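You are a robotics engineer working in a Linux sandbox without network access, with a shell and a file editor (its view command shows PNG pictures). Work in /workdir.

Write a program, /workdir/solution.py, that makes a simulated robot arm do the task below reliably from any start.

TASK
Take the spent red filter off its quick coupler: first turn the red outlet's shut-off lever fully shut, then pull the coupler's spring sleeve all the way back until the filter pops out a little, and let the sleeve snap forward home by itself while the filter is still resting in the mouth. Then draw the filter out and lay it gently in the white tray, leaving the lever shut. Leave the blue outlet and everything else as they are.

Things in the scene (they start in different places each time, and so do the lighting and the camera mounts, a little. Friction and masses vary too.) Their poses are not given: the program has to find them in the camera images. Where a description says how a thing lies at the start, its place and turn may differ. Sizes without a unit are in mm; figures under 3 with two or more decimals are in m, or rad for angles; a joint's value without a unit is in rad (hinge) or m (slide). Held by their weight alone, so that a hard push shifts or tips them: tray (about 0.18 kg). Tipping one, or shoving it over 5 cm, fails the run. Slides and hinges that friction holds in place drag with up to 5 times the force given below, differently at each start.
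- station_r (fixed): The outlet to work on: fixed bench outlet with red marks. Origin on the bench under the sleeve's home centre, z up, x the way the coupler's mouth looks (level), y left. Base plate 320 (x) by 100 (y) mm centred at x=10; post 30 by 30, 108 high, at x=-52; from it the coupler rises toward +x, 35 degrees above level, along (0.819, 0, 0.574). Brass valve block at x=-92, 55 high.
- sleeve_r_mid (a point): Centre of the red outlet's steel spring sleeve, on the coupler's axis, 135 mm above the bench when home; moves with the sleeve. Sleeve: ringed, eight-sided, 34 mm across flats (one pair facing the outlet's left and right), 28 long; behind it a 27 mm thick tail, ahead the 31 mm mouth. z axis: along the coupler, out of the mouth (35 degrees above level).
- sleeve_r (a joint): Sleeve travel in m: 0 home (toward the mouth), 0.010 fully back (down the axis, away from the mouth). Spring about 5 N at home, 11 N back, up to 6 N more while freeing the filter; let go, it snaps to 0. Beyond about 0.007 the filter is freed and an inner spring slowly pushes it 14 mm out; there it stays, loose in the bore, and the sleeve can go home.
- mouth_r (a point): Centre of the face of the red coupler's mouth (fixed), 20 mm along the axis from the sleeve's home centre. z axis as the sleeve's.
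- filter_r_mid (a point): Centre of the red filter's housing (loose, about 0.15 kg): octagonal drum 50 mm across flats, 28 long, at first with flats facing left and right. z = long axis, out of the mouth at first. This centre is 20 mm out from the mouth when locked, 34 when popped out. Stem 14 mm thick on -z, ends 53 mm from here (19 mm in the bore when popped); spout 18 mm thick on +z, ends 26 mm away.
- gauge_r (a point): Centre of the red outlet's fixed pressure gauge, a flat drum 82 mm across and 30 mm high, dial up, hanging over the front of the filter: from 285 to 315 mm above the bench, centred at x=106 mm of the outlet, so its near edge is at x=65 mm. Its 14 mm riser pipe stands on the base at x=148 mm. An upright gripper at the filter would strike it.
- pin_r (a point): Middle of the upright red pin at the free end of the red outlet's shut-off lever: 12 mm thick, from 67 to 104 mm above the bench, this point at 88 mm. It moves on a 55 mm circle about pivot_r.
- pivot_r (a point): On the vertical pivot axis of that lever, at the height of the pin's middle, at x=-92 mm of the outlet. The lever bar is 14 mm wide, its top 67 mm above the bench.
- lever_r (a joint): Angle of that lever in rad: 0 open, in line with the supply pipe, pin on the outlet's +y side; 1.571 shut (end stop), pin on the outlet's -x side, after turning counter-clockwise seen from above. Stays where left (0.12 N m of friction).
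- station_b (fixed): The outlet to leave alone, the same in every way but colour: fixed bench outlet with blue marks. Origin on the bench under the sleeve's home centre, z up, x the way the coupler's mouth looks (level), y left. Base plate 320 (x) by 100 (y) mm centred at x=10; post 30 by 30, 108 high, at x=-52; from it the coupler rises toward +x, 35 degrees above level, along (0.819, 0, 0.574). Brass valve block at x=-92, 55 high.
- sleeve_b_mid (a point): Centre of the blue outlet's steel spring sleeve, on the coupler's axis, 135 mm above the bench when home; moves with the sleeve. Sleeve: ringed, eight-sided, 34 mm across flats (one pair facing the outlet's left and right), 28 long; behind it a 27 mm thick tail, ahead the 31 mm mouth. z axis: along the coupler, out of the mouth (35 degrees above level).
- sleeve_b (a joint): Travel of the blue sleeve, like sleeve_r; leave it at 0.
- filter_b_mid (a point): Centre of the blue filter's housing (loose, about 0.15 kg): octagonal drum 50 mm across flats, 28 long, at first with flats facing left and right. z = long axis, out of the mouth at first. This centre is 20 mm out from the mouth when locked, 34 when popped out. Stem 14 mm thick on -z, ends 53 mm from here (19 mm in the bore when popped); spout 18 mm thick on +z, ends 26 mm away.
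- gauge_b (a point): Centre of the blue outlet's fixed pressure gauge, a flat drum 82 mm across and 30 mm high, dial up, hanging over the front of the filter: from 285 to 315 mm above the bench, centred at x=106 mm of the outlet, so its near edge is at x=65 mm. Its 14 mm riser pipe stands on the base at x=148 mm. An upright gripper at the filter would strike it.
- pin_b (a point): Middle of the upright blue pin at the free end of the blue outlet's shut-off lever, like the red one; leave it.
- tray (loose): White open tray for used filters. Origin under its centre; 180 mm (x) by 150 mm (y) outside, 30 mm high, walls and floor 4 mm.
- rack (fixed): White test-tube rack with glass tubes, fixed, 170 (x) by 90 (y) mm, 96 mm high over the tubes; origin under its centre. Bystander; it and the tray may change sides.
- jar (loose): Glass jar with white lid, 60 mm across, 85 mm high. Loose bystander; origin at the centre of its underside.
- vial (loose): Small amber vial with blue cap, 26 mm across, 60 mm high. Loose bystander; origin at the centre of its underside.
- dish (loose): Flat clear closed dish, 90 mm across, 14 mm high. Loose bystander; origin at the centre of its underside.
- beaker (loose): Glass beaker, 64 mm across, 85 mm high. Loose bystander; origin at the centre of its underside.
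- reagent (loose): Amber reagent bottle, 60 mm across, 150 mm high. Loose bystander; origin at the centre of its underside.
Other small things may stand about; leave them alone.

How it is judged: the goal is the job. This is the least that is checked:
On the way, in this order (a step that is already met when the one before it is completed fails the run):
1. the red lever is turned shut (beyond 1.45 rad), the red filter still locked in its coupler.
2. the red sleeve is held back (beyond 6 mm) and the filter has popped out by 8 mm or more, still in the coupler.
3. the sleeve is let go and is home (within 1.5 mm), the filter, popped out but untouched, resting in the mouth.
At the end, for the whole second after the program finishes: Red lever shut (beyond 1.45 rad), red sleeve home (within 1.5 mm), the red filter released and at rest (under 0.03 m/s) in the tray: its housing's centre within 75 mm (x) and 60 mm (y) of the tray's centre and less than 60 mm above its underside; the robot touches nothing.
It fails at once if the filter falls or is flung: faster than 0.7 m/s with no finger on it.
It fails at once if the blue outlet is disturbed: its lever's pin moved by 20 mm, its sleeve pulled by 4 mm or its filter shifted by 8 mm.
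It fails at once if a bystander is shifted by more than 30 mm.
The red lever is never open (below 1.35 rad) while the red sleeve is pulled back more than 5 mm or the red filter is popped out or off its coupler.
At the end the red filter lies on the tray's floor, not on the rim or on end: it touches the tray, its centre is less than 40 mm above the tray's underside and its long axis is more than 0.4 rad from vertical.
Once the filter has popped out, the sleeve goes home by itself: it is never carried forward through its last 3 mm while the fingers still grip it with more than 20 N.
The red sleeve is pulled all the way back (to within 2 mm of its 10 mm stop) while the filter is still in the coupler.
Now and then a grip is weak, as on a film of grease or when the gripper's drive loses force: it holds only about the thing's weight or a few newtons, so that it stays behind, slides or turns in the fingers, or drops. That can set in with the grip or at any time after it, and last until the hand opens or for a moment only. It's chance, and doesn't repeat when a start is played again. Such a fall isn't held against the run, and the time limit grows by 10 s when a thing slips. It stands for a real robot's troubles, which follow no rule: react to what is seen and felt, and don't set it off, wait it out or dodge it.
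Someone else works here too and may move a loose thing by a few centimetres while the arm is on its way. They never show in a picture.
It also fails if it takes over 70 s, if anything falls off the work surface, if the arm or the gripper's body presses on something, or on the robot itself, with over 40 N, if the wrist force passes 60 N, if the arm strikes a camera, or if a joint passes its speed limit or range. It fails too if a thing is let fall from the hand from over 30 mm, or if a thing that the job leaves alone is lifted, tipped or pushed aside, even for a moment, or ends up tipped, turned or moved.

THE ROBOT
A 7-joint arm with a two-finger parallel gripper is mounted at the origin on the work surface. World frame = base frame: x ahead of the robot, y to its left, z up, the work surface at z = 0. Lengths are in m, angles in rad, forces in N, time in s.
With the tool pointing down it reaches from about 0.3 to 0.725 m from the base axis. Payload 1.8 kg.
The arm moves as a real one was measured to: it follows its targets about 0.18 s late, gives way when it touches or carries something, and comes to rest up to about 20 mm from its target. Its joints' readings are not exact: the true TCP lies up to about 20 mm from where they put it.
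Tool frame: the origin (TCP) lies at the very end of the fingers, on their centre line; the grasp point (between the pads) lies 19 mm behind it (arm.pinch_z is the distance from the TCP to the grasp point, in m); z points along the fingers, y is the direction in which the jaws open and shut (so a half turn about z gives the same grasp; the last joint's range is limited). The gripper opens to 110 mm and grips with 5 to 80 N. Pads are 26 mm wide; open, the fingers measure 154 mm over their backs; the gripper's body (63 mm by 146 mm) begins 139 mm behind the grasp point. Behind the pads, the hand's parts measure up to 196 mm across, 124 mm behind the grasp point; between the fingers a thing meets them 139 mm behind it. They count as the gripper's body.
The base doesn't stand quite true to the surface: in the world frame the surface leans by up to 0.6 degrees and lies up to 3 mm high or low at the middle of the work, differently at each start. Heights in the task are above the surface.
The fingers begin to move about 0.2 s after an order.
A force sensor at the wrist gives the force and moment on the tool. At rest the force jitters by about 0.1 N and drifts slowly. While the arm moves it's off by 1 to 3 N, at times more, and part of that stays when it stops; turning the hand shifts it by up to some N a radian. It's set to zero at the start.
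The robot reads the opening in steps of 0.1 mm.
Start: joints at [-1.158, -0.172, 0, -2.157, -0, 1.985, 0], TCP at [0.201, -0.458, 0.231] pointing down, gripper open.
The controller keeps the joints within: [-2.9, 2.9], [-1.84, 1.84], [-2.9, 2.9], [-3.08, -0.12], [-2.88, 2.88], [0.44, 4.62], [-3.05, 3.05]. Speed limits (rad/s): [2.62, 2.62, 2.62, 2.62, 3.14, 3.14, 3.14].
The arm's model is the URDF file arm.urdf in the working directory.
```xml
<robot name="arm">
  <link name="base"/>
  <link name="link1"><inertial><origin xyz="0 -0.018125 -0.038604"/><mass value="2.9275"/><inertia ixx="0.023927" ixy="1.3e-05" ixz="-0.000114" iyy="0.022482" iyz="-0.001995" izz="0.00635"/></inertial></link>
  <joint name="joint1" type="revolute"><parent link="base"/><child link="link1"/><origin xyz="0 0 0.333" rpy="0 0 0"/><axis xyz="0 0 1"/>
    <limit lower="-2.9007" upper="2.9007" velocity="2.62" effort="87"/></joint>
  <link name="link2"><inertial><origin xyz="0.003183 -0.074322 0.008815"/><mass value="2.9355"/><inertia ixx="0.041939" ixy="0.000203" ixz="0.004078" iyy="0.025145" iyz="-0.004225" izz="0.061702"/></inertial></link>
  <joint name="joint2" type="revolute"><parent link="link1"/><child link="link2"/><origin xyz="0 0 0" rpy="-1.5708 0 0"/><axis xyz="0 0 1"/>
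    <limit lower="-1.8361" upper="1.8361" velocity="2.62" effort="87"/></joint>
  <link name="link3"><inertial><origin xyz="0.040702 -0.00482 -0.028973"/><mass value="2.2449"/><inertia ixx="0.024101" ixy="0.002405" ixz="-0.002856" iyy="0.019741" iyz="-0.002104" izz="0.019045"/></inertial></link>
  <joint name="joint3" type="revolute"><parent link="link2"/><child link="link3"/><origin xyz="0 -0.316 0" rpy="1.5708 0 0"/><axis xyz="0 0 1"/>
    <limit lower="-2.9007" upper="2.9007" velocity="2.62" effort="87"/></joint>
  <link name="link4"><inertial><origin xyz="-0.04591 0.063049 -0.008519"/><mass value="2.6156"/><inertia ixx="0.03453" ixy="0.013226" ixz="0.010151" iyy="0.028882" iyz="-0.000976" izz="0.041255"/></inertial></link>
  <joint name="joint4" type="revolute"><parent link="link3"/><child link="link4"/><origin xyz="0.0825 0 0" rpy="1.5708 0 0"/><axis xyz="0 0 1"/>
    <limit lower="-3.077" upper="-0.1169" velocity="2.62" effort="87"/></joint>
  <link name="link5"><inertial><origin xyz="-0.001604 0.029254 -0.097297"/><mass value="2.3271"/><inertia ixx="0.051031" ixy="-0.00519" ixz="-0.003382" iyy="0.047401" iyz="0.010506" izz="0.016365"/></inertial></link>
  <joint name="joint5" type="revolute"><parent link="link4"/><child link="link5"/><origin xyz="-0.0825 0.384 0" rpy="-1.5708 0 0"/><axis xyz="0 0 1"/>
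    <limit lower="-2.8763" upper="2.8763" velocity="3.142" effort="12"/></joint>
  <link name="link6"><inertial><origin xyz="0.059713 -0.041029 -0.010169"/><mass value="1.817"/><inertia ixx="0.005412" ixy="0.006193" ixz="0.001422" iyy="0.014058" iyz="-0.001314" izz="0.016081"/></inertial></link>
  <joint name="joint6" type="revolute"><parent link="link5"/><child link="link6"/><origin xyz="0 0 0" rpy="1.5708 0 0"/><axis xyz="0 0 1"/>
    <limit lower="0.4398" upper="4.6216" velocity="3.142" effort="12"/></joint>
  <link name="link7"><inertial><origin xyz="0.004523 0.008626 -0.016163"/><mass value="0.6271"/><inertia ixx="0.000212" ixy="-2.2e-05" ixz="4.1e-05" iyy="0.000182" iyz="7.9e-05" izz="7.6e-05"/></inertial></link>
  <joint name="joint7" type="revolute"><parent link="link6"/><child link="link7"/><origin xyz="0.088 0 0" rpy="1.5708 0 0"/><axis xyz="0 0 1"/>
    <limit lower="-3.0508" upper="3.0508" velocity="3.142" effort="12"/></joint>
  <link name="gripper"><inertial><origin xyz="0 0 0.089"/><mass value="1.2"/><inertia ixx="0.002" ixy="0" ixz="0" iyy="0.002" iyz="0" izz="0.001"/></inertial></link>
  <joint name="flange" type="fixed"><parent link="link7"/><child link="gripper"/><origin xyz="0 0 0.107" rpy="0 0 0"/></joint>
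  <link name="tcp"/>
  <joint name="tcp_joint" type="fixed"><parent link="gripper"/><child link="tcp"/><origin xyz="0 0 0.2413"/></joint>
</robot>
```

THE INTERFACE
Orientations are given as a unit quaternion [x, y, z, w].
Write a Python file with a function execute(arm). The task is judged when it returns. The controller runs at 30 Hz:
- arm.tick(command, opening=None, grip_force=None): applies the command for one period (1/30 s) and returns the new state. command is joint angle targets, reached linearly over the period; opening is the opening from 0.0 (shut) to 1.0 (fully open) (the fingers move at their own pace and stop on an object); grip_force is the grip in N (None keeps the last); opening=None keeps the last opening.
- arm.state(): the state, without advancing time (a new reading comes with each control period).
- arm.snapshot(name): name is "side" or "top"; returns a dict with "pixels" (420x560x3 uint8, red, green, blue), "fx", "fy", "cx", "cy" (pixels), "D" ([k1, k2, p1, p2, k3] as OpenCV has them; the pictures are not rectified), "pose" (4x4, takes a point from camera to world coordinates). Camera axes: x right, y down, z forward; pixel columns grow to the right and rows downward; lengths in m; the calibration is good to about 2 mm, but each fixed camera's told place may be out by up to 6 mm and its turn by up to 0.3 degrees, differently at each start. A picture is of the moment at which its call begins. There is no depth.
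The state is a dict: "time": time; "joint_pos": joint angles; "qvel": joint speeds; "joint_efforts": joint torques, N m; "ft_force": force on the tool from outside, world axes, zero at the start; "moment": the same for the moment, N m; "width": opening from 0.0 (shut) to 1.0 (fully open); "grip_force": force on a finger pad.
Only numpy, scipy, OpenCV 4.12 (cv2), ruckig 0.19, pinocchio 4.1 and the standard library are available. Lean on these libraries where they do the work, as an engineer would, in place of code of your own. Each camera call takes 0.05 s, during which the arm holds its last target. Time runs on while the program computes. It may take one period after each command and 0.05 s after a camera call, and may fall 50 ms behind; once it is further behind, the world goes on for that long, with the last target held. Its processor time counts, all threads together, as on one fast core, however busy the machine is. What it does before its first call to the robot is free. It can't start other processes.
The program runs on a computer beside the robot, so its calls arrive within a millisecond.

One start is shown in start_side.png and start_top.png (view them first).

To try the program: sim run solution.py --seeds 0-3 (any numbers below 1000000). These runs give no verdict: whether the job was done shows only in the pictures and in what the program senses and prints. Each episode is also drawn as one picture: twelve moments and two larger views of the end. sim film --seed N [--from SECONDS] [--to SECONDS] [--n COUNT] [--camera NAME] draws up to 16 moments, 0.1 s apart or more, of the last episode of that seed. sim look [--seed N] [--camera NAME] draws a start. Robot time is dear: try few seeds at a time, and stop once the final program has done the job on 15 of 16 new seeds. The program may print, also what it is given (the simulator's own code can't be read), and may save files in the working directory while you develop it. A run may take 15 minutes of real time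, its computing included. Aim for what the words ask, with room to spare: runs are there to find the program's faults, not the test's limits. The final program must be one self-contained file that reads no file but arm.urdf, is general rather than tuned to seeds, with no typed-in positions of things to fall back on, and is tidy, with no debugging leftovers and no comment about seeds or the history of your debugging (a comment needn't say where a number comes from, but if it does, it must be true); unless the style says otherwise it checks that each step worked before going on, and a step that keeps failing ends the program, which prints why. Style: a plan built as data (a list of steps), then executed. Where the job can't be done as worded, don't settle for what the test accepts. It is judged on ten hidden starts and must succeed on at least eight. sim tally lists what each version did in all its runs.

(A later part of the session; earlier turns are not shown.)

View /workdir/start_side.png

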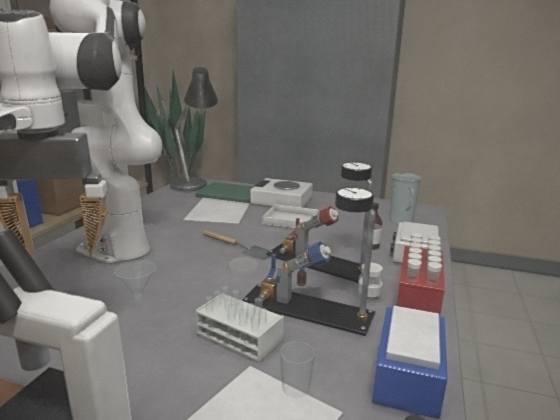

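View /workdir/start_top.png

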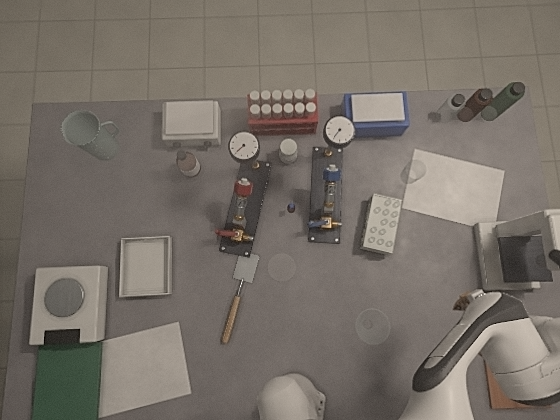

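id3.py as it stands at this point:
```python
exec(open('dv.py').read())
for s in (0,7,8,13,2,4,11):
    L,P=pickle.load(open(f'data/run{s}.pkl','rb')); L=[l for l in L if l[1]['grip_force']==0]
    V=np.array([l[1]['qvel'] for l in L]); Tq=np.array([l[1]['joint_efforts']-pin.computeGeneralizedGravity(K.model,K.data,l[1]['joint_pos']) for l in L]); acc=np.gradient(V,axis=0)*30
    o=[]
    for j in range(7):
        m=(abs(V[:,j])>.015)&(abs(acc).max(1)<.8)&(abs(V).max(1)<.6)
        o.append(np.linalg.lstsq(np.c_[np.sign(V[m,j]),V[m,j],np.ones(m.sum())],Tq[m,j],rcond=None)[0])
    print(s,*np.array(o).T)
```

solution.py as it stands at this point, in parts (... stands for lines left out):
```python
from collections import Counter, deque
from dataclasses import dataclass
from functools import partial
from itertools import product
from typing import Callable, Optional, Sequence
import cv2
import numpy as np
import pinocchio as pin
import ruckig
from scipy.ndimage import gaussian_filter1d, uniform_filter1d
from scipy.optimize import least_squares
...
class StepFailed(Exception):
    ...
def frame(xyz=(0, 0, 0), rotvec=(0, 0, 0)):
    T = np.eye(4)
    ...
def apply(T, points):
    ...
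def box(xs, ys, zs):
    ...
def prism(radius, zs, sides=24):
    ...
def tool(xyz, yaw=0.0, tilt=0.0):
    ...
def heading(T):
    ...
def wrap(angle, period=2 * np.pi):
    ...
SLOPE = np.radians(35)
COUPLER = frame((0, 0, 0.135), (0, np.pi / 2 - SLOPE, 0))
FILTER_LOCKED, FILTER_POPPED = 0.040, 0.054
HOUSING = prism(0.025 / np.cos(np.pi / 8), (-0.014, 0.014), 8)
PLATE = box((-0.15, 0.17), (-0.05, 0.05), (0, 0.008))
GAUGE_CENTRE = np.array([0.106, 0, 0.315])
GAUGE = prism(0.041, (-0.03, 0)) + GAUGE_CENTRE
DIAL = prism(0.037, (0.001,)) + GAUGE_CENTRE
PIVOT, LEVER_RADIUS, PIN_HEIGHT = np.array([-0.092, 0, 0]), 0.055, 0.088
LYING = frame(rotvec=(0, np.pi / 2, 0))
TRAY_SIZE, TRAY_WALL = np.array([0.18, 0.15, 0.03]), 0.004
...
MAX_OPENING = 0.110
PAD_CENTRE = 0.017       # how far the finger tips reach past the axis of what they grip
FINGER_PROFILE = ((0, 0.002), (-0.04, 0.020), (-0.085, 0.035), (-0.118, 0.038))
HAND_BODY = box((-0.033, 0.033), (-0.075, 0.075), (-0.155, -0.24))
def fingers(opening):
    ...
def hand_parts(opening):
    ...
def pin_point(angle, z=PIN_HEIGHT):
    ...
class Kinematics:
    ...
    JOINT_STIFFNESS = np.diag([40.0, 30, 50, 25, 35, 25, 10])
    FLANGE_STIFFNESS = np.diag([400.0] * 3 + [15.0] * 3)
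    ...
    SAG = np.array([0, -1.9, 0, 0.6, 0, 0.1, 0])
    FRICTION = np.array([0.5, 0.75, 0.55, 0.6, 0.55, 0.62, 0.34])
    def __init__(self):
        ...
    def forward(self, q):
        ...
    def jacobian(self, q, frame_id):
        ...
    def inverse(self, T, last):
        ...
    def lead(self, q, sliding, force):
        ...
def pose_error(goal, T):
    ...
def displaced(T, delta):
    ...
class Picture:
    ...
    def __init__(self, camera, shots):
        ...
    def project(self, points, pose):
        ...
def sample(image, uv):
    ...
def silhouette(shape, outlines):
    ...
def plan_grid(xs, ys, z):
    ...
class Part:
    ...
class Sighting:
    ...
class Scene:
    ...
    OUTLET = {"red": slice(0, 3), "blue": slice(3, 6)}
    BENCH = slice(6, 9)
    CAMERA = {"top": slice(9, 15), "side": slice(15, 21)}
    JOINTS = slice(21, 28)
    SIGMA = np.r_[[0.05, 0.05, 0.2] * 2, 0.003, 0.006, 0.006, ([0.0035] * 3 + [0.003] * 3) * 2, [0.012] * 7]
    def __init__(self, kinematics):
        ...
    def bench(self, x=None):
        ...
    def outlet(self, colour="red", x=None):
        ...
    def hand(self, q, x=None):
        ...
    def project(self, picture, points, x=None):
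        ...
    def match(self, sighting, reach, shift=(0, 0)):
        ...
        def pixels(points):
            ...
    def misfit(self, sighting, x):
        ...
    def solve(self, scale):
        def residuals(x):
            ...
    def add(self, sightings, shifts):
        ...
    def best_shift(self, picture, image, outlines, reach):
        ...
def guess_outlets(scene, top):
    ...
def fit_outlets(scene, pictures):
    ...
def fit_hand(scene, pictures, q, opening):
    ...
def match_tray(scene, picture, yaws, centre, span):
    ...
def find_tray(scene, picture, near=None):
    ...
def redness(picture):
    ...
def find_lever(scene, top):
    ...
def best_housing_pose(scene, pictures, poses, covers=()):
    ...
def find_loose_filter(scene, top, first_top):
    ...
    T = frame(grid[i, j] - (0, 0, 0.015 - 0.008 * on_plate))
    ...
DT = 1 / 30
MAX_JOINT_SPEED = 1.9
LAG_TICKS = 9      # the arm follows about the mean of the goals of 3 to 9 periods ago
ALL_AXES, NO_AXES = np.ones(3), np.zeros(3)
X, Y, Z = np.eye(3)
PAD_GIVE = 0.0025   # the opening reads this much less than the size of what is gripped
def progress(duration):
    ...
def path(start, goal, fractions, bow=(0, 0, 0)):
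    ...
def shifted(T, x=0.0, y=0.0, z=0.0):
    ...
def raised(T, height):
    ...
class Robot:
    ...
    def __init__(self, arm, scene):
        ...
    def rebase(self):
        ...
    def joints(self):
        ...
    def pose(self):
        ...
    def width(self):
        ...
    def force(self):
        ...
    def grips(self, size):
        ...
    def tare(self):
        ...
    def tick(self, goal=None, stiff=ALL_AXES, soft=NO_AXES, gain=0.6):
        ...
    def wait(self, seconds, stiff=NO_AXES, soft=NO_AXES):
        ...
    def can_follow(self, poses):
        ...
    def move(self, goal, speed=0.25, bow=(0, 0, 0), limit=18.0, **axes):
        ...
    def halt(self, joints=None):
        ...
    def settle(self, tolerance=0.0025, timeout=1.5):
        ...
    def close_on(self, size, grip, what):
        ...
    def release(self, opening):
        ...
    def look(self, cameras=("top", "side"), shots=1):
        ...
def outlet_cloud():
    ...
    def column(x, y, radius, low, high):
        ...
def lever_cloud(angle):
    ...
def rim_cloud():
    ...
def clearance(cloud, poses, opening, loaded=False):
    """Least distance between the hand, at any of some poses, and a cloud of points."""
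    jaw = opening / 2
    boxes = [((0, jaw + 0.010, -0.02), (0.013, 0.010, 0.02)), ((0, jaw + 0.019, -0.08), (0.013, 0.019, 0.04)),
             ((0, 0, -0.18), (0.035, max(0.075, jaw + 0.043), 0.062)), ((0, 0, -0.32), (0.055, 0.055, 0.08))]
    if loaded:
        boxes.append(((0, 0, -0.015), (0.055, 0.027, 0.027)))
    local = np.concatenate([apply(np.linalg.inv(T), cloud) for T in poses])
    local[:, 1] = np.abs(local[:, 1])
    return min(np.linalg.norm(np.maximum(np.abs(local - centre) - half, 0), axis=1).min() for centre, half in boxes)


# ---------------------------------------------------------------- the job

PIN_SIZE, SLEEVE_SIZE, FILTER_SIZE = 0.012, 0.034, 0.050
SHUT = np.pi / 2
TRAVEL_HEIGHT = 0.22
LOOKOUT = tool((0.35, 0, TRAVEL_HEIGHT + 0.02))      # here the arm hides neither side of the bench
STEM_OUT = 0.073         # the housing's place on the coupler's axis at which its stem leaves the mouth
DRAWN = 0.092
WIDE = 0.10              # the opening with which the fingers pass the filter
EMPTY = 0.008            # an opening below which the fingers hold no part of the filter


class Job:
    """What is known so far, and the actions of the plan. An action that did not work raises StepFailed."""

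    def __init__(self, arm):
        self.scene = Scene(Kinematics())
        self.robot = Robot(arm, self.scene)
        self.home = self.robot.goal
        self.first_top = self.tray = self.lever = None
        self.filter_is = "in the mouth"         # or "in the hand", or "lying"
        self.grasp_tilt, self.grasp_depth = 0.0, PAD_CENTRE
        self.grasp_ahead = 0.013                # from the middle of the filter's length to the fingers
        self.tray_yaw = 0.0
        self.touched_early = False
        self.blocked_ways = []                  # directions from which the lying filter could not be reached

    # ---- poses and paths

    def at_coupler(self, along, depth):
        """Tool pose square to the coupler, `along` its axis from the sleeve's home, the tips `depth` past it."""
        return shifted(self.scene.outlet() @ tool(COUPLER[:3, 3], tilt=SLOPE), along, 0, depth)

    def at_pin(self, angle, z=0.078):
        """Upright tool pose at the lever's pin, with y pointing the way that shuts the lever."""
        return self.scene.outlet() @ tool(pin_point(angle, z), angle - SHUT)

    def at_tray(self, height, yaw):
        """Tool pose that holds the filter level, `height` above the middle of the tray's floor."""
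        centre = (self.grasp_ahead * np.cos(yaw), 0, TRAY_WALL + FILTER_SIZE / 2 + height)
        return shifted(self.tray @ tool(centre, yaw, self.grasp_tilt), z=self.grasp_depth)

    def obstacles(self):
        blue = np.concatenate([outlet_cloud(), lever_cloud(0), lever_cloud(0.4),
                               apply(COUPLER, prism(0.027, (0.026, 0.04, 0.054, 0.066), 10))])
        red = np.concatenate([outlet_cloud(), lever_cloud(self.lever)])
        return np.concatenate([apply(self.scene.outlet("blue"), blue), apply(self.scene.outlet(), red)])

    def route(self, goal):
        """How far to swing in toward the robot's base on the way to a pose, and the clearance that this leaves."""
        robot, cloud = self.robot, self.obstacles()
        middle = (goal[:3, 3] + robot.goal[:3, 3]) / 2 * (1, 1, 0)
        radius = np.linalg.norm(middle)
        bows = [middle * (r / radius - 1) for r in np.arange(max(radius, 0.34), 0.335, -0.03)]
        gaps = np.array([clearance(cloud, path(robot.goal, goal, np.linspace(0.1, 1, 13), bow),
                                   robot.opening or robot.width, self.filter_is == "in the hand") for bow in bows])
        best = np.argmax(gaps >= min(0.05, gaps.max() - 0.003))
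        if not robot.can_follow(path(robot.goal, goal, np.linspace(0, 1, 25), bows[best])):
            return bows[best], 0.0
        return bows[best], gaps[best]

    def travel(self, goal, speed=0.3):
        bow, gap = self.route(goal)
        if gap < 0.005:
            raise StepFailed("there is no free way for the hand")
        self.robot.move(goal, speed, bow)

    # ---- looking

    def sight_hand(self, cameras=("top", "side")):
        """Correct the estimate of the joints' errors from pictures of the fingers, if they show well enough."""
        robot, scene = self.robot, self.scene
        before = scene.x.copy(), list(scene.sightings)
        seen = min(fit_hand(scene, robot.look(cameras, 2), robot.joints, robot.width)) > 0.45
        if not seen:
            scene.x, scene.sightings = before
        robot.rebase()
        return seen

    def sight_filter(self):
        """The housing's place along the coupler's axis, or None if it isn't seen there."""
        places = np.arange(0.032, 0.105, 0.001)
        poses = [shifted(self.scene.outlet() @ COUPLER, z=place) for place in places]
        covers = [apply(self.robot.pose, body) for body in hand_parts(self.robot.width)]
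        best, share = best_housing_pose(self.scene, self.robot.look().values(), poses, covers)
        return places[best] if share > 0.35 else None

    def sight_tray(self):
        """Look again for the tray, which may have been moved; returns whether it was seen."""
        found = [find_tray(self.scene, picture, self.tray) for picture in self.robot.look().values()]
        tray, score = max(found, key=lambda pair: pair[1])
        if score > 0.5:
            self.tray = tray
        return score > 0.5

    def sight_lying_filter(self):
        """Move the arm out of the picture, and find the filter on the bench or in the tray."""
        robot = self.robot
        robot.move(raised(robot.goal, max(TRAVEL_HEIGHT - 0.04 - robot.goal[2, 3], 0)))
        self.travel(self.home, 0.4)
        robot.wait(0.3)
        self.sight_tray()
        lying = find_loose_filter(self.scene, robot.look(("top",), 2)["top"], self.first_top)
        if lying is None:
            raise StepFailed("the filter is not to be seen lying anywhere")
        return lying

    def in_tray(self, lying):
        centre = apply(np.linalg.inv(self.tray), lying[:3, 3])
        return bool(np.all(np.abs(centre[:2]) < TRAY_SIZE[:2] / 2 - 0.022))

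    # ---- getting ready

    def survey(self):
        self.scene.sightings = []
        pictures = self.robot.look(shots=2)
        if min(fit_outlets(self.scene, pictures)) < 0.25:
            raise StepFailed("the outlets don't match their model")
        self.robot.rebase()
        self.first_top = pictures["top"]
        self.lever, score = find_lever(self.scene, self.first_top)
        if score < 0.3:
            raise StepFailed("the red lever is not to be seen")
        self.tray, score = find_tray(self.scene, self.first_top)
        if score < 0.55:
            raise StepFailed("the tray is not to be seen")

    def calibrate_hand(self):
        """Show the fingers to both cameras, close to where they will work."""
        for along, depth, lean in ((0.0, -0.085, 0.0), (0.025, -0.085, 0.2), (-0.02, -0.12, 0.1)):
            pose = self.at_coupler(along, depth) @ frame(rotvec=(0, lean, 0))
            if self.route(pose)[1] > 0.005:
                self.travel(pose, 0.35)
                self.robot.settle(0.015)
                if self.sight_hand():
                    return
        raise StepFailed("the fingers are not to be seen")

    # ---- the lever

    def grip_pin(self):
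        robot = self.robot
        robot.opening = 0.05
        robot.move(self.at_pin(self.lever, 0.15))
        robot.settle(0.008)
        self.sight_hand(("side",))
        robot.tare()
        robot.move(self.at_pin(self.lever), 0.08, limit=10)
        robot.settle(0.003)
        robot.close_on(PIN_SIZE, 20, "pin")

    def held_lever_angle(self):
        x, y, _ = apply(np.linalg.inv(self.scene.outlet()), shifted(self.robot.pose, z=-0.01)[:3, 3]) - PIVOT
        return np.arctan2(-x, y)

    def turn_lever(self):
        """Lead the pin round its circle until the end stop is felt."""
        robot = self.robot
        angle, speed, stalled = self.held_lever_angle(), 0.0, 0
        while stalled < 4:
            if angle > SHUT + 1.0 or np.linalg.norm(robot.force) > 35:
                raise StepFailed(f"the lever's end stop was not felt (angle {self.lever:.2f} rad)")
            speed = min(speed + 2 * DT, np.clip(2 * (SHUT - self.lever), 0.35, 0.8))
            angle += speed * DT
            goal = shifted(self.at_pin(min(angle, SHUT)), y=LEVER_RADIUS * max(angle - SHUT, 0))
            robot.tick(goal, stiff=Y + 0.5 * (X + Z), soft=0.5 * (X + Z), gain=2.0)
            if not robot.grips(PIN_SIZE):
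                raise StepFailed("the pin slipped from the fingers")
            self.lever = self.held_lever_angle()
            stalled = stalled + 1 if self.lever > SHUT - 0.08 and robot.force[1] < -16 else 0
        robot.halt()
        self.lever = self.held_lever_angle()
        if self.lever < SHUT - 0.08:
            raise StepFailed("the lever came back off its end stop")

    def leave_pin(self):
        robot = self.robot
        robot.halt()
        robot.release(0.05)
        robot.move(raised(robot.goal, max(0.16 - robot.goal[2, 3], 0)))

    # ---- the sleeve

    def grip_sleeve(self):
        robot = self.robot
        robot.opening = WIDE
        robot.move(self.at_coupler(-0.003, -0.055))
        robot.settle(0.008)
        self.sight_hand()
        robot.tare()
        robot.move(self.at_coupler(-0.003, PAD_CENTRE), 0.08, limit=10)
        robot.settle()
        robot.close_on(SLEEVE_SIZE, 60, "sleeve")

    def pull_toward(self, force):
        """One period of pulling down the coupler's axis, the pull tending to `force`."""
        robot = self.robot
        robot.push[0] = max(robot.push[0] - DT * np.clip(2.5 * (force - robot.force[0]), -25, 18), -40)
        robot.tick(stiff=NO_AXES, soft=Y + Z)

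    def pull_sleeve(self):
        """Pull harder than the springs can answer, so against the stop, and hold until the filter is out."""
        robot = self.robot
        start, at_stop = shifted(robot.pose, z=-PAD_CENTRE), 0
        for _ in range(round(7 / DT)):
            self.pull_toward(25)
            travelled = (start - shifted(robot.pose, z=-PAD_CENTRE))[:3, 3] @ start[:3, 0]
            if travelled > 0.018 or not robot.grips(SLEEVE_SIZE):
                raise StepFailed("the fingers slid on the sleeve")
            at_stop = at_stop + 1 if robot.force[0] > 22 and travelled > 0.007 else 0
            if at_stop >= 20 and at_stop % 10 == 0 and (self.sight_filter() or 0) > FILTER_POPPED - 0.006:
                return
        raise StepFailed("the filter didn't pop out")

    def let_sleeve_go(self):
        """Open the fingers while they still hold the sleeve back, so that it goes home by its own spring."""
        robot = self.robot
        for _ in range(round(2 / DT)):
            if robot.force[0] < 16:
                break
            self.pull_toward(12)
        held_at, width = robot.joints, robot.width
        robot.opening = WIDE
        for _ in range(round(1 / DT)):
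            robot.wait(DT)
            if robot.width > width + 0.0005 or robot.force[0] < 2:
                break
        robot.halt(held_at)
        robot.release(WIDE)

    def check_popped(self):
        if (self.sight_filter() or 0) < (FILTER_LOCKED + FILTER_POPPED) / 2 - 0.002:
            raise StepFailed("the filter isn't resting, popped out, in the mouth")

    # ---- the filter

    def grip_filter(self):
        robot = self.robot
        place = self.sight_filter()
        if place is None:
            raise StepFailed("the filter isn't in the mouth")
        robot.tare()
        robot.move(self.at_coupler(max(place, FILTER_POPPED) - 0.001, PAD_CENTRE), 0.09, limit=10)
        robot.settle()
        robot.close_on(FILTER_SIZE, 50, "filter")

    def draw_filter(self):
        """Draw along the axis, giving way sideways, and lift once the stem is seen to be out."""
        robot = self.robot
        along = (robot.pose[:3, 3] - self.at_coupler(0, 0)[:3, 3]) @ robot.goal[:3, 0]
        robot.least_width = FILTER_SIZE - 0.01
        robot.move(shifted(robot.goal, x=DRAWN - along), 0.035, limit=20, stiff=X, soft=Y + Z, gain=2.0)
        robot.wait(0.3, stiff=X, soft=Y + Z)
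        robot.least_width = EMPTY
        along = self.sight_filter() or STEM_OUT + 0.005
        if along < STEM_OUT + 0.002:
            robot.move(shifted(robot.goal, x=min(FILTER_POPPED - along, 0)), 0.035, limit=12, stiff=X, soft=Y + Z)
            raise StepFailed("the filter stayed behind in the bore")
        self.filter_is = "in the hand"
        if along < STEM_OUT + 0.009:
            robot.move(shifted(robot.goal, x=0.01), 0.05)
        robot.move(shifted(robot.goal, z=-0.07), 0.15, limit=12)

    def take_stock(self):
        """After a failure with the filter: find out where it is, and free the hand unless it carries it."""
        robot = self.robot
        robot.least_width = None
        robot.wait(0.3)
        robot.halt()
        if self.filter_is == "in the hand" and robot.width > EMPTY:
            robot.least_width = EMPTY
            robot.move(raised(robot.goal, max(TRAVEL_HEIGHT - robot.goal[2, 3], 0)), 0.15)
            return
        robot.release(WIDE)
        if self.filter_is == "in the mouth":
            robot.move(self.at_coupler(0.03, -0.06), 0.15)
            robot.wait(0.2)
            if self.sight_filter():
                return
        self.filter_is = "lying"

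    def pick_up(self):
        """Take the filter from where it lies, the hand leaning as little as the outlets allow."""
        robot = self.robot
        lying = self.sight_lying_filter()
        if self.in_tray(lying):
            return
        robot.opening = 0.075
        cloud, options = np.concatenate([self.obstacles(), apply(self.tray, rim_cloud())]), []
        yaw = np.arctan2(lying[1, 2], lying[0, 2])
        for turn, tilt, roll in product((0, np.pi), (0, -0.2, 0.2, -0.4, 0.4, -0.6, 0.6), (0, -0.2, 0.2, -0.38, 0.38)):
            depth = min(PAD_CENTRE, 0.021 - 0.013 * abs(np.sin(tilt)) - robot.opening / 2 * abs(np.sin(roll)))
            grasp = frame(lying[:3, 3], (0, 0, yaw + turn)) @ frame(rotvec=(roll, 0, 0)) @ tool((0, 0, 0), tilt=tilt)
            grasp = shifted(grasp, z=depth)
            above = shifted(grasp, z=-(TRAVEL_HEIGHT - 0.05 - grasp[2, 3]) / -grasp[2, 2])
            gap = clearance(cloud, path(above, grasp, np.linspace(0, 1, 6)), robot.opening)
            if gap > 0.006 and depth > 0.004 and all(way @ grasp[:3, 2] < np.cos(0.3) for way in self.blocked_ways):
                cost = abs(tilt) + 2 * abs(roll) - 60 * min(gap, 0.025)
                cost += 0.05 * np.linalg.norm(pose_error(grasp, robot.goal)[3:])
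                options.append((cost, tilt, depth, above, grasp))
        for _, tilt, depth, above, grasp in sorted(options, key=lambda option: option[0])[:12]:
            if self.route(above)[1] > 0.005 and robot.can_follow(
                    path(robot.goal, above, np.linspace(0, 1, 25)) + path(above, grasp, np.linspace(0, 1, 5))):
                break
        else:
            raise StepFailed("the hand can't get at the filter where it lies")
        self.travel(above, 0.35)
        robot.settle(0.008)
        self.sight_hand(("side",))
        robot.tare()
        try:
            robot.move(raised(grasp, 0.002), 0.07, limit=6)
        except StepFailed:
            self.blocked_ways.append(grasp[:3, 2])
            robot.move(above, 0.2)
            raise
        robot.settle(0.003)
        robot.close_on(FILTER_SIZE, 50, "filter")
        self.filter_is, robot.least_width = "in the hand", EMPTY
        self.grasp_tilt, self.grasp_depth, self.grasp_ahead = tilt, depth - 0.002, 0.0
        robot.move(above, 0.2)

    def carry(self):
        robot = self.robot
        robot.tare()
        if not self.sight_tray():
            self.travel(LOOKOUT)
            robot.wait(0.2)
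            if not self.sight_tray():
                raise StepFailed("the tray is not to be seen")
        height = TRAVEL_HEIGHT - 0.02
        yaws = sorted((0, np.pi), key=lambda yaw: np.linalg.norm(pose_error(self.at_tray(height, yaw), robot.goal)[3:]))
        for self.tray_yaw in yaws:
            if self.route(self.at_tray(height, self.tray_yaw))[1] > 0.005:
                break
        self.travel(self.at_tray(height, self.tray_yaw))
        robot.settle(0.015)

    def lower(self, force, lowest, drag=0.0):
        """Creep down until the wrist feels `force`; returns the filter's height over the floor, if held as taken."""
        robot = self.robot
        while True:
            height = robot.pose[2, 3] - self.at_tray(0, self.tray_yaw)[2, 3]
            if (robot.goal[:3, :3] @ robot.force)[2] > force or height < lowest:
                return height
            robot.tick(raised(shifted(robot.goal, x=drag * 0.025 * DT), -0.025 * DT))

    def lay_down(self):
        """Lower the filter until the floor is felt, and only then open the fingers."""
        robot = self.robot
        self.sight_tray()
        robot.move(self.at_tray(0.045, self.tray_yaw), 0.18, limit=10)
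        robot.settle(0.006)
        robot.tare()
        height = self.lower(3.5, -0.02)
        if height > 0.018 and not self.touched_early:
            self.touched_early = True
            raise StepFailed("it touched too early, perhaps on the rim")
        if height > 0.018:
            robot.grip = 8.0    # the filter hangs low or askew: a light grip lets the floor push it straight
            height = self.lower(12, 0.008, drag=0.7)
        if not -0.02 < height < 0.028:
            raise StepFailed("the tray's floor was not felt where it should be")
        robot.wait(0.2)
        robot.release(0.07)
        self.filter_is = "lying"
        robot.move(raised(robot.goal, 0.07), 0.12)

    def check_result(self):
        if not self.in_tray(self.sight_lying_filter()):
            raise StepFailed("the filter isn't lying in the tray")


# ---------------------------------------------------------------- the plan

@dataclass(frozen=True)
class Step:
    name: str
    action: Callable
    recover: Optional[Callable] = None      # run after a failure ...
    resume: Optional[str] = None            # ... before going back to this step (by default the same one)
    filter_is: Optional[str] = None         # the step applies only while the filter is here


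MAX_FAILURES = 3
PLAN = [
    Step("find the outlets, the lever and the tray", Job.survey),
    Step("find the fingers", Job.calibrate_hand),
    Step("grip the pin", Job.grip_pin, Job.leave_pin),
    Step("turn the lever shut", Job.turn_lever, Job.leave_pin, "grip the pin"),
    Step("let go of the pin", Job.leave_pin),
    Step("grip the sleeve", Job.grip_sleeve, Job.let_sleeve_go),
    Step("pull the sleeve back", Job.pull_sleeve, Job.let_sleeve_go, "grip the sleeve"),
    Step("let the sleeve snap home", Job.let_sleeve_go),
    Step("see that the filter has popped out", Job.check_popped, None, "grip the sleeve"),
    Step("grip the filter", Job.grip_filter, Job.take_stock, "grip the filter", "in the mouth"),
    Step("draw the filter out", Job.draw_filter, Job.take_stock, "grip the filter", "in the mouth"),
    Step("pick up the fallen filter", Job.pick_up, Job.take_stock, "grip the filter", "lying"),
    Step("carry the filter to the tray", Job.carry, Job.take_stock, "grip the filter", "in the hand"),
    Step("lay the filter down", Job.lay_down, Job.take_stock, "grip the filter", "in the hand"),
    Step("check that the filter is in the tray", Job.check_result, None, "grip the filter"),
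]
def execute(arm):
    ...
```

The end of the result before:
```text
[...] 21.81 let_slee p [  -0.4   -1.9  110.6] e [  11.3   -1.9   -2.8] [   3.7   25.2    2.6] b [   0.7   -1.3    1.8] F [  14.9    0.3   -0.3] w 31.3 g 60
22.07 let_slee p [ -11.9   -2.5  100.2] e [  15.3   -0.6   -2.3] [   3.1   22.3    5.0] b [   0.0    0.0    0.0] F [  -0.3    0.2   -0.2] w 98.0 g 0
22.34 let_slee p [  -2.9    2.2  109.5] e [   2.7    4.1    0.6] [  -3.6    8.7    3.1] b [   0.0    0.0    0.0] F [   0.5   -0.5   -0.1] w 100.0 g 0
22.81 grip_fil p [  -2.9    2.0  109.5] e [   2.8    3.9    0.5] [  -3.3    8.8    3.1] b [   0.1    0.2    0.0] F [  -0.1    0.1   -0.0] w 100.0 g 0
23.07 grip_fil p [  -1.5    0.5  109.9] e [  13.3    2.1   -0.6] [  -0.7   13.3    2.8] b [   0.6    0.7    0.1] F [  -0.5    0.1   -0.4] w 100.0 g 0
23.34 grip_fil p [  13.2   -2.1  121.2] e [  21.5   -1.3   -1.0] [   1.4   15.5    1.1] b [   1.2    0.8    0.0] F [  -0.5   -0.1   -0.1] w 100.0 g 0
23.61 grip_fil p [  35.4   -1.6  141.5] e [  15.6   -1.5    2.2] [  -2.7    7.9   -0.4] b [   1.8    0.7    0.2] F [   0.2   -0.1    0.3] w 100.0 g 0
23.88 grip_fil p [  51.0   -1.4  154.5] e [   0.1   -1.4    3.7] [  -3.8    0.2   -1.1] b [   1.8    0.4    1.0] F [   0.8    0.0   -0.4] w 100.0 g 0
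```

```bash
cd /workdir; cat > v10.py <<'E'
exec(open('dv.py').read())
rows=[]
for s in sys.argv[1:]:
    L,P=pickle.load(open(f'data/run{s}.pkl','rb')); sc=Scene(K); row=[]
    sel=[[p for p in P if p[0]==n and p[1]==c][i] for n,c,i in(('draw_filter','side',0),('carry','side',0),('lay_down','side',0))]
    for n,c,st,shot,x in sel:
        sc.x=x; pic=Picture(c,[shot]); T=sc.hand(st['joint_pos']); size,z=(75,7)
        cen=np.round(sc.project(pic,apply(T,(0,0,-.02))))
        im=cv2.resize(cv2.getRectSubPix(shot['pixels'],(size,size),tuple(cen))[...,::-1],None,fx=z,fy=z,interpolation=cv2.INTER_CUBIC)
        f=lambda u:(u-cen+size/2)*z-.5
        H=T@frame((0,0,-.017))@LYING
        for b in [apply(T,g) for g in fingers(st['width']*.11)]+[apply(H,HOUSING),apply(H,prism(.007,(-.053,-.02)))]:
            cv2.polylines(im,[cv2.convexHull(np.int32(f(sc.project(pic,b))*16))],True,(0,255,0),1,cv2.LINE_AA,4)
        row.append(im)
    rows.append(np.hstack(row))
cv2.imwrite('o.png',np.vstack(rows))
E
python3 v10.py 0 15
```

View /workdir/o.png

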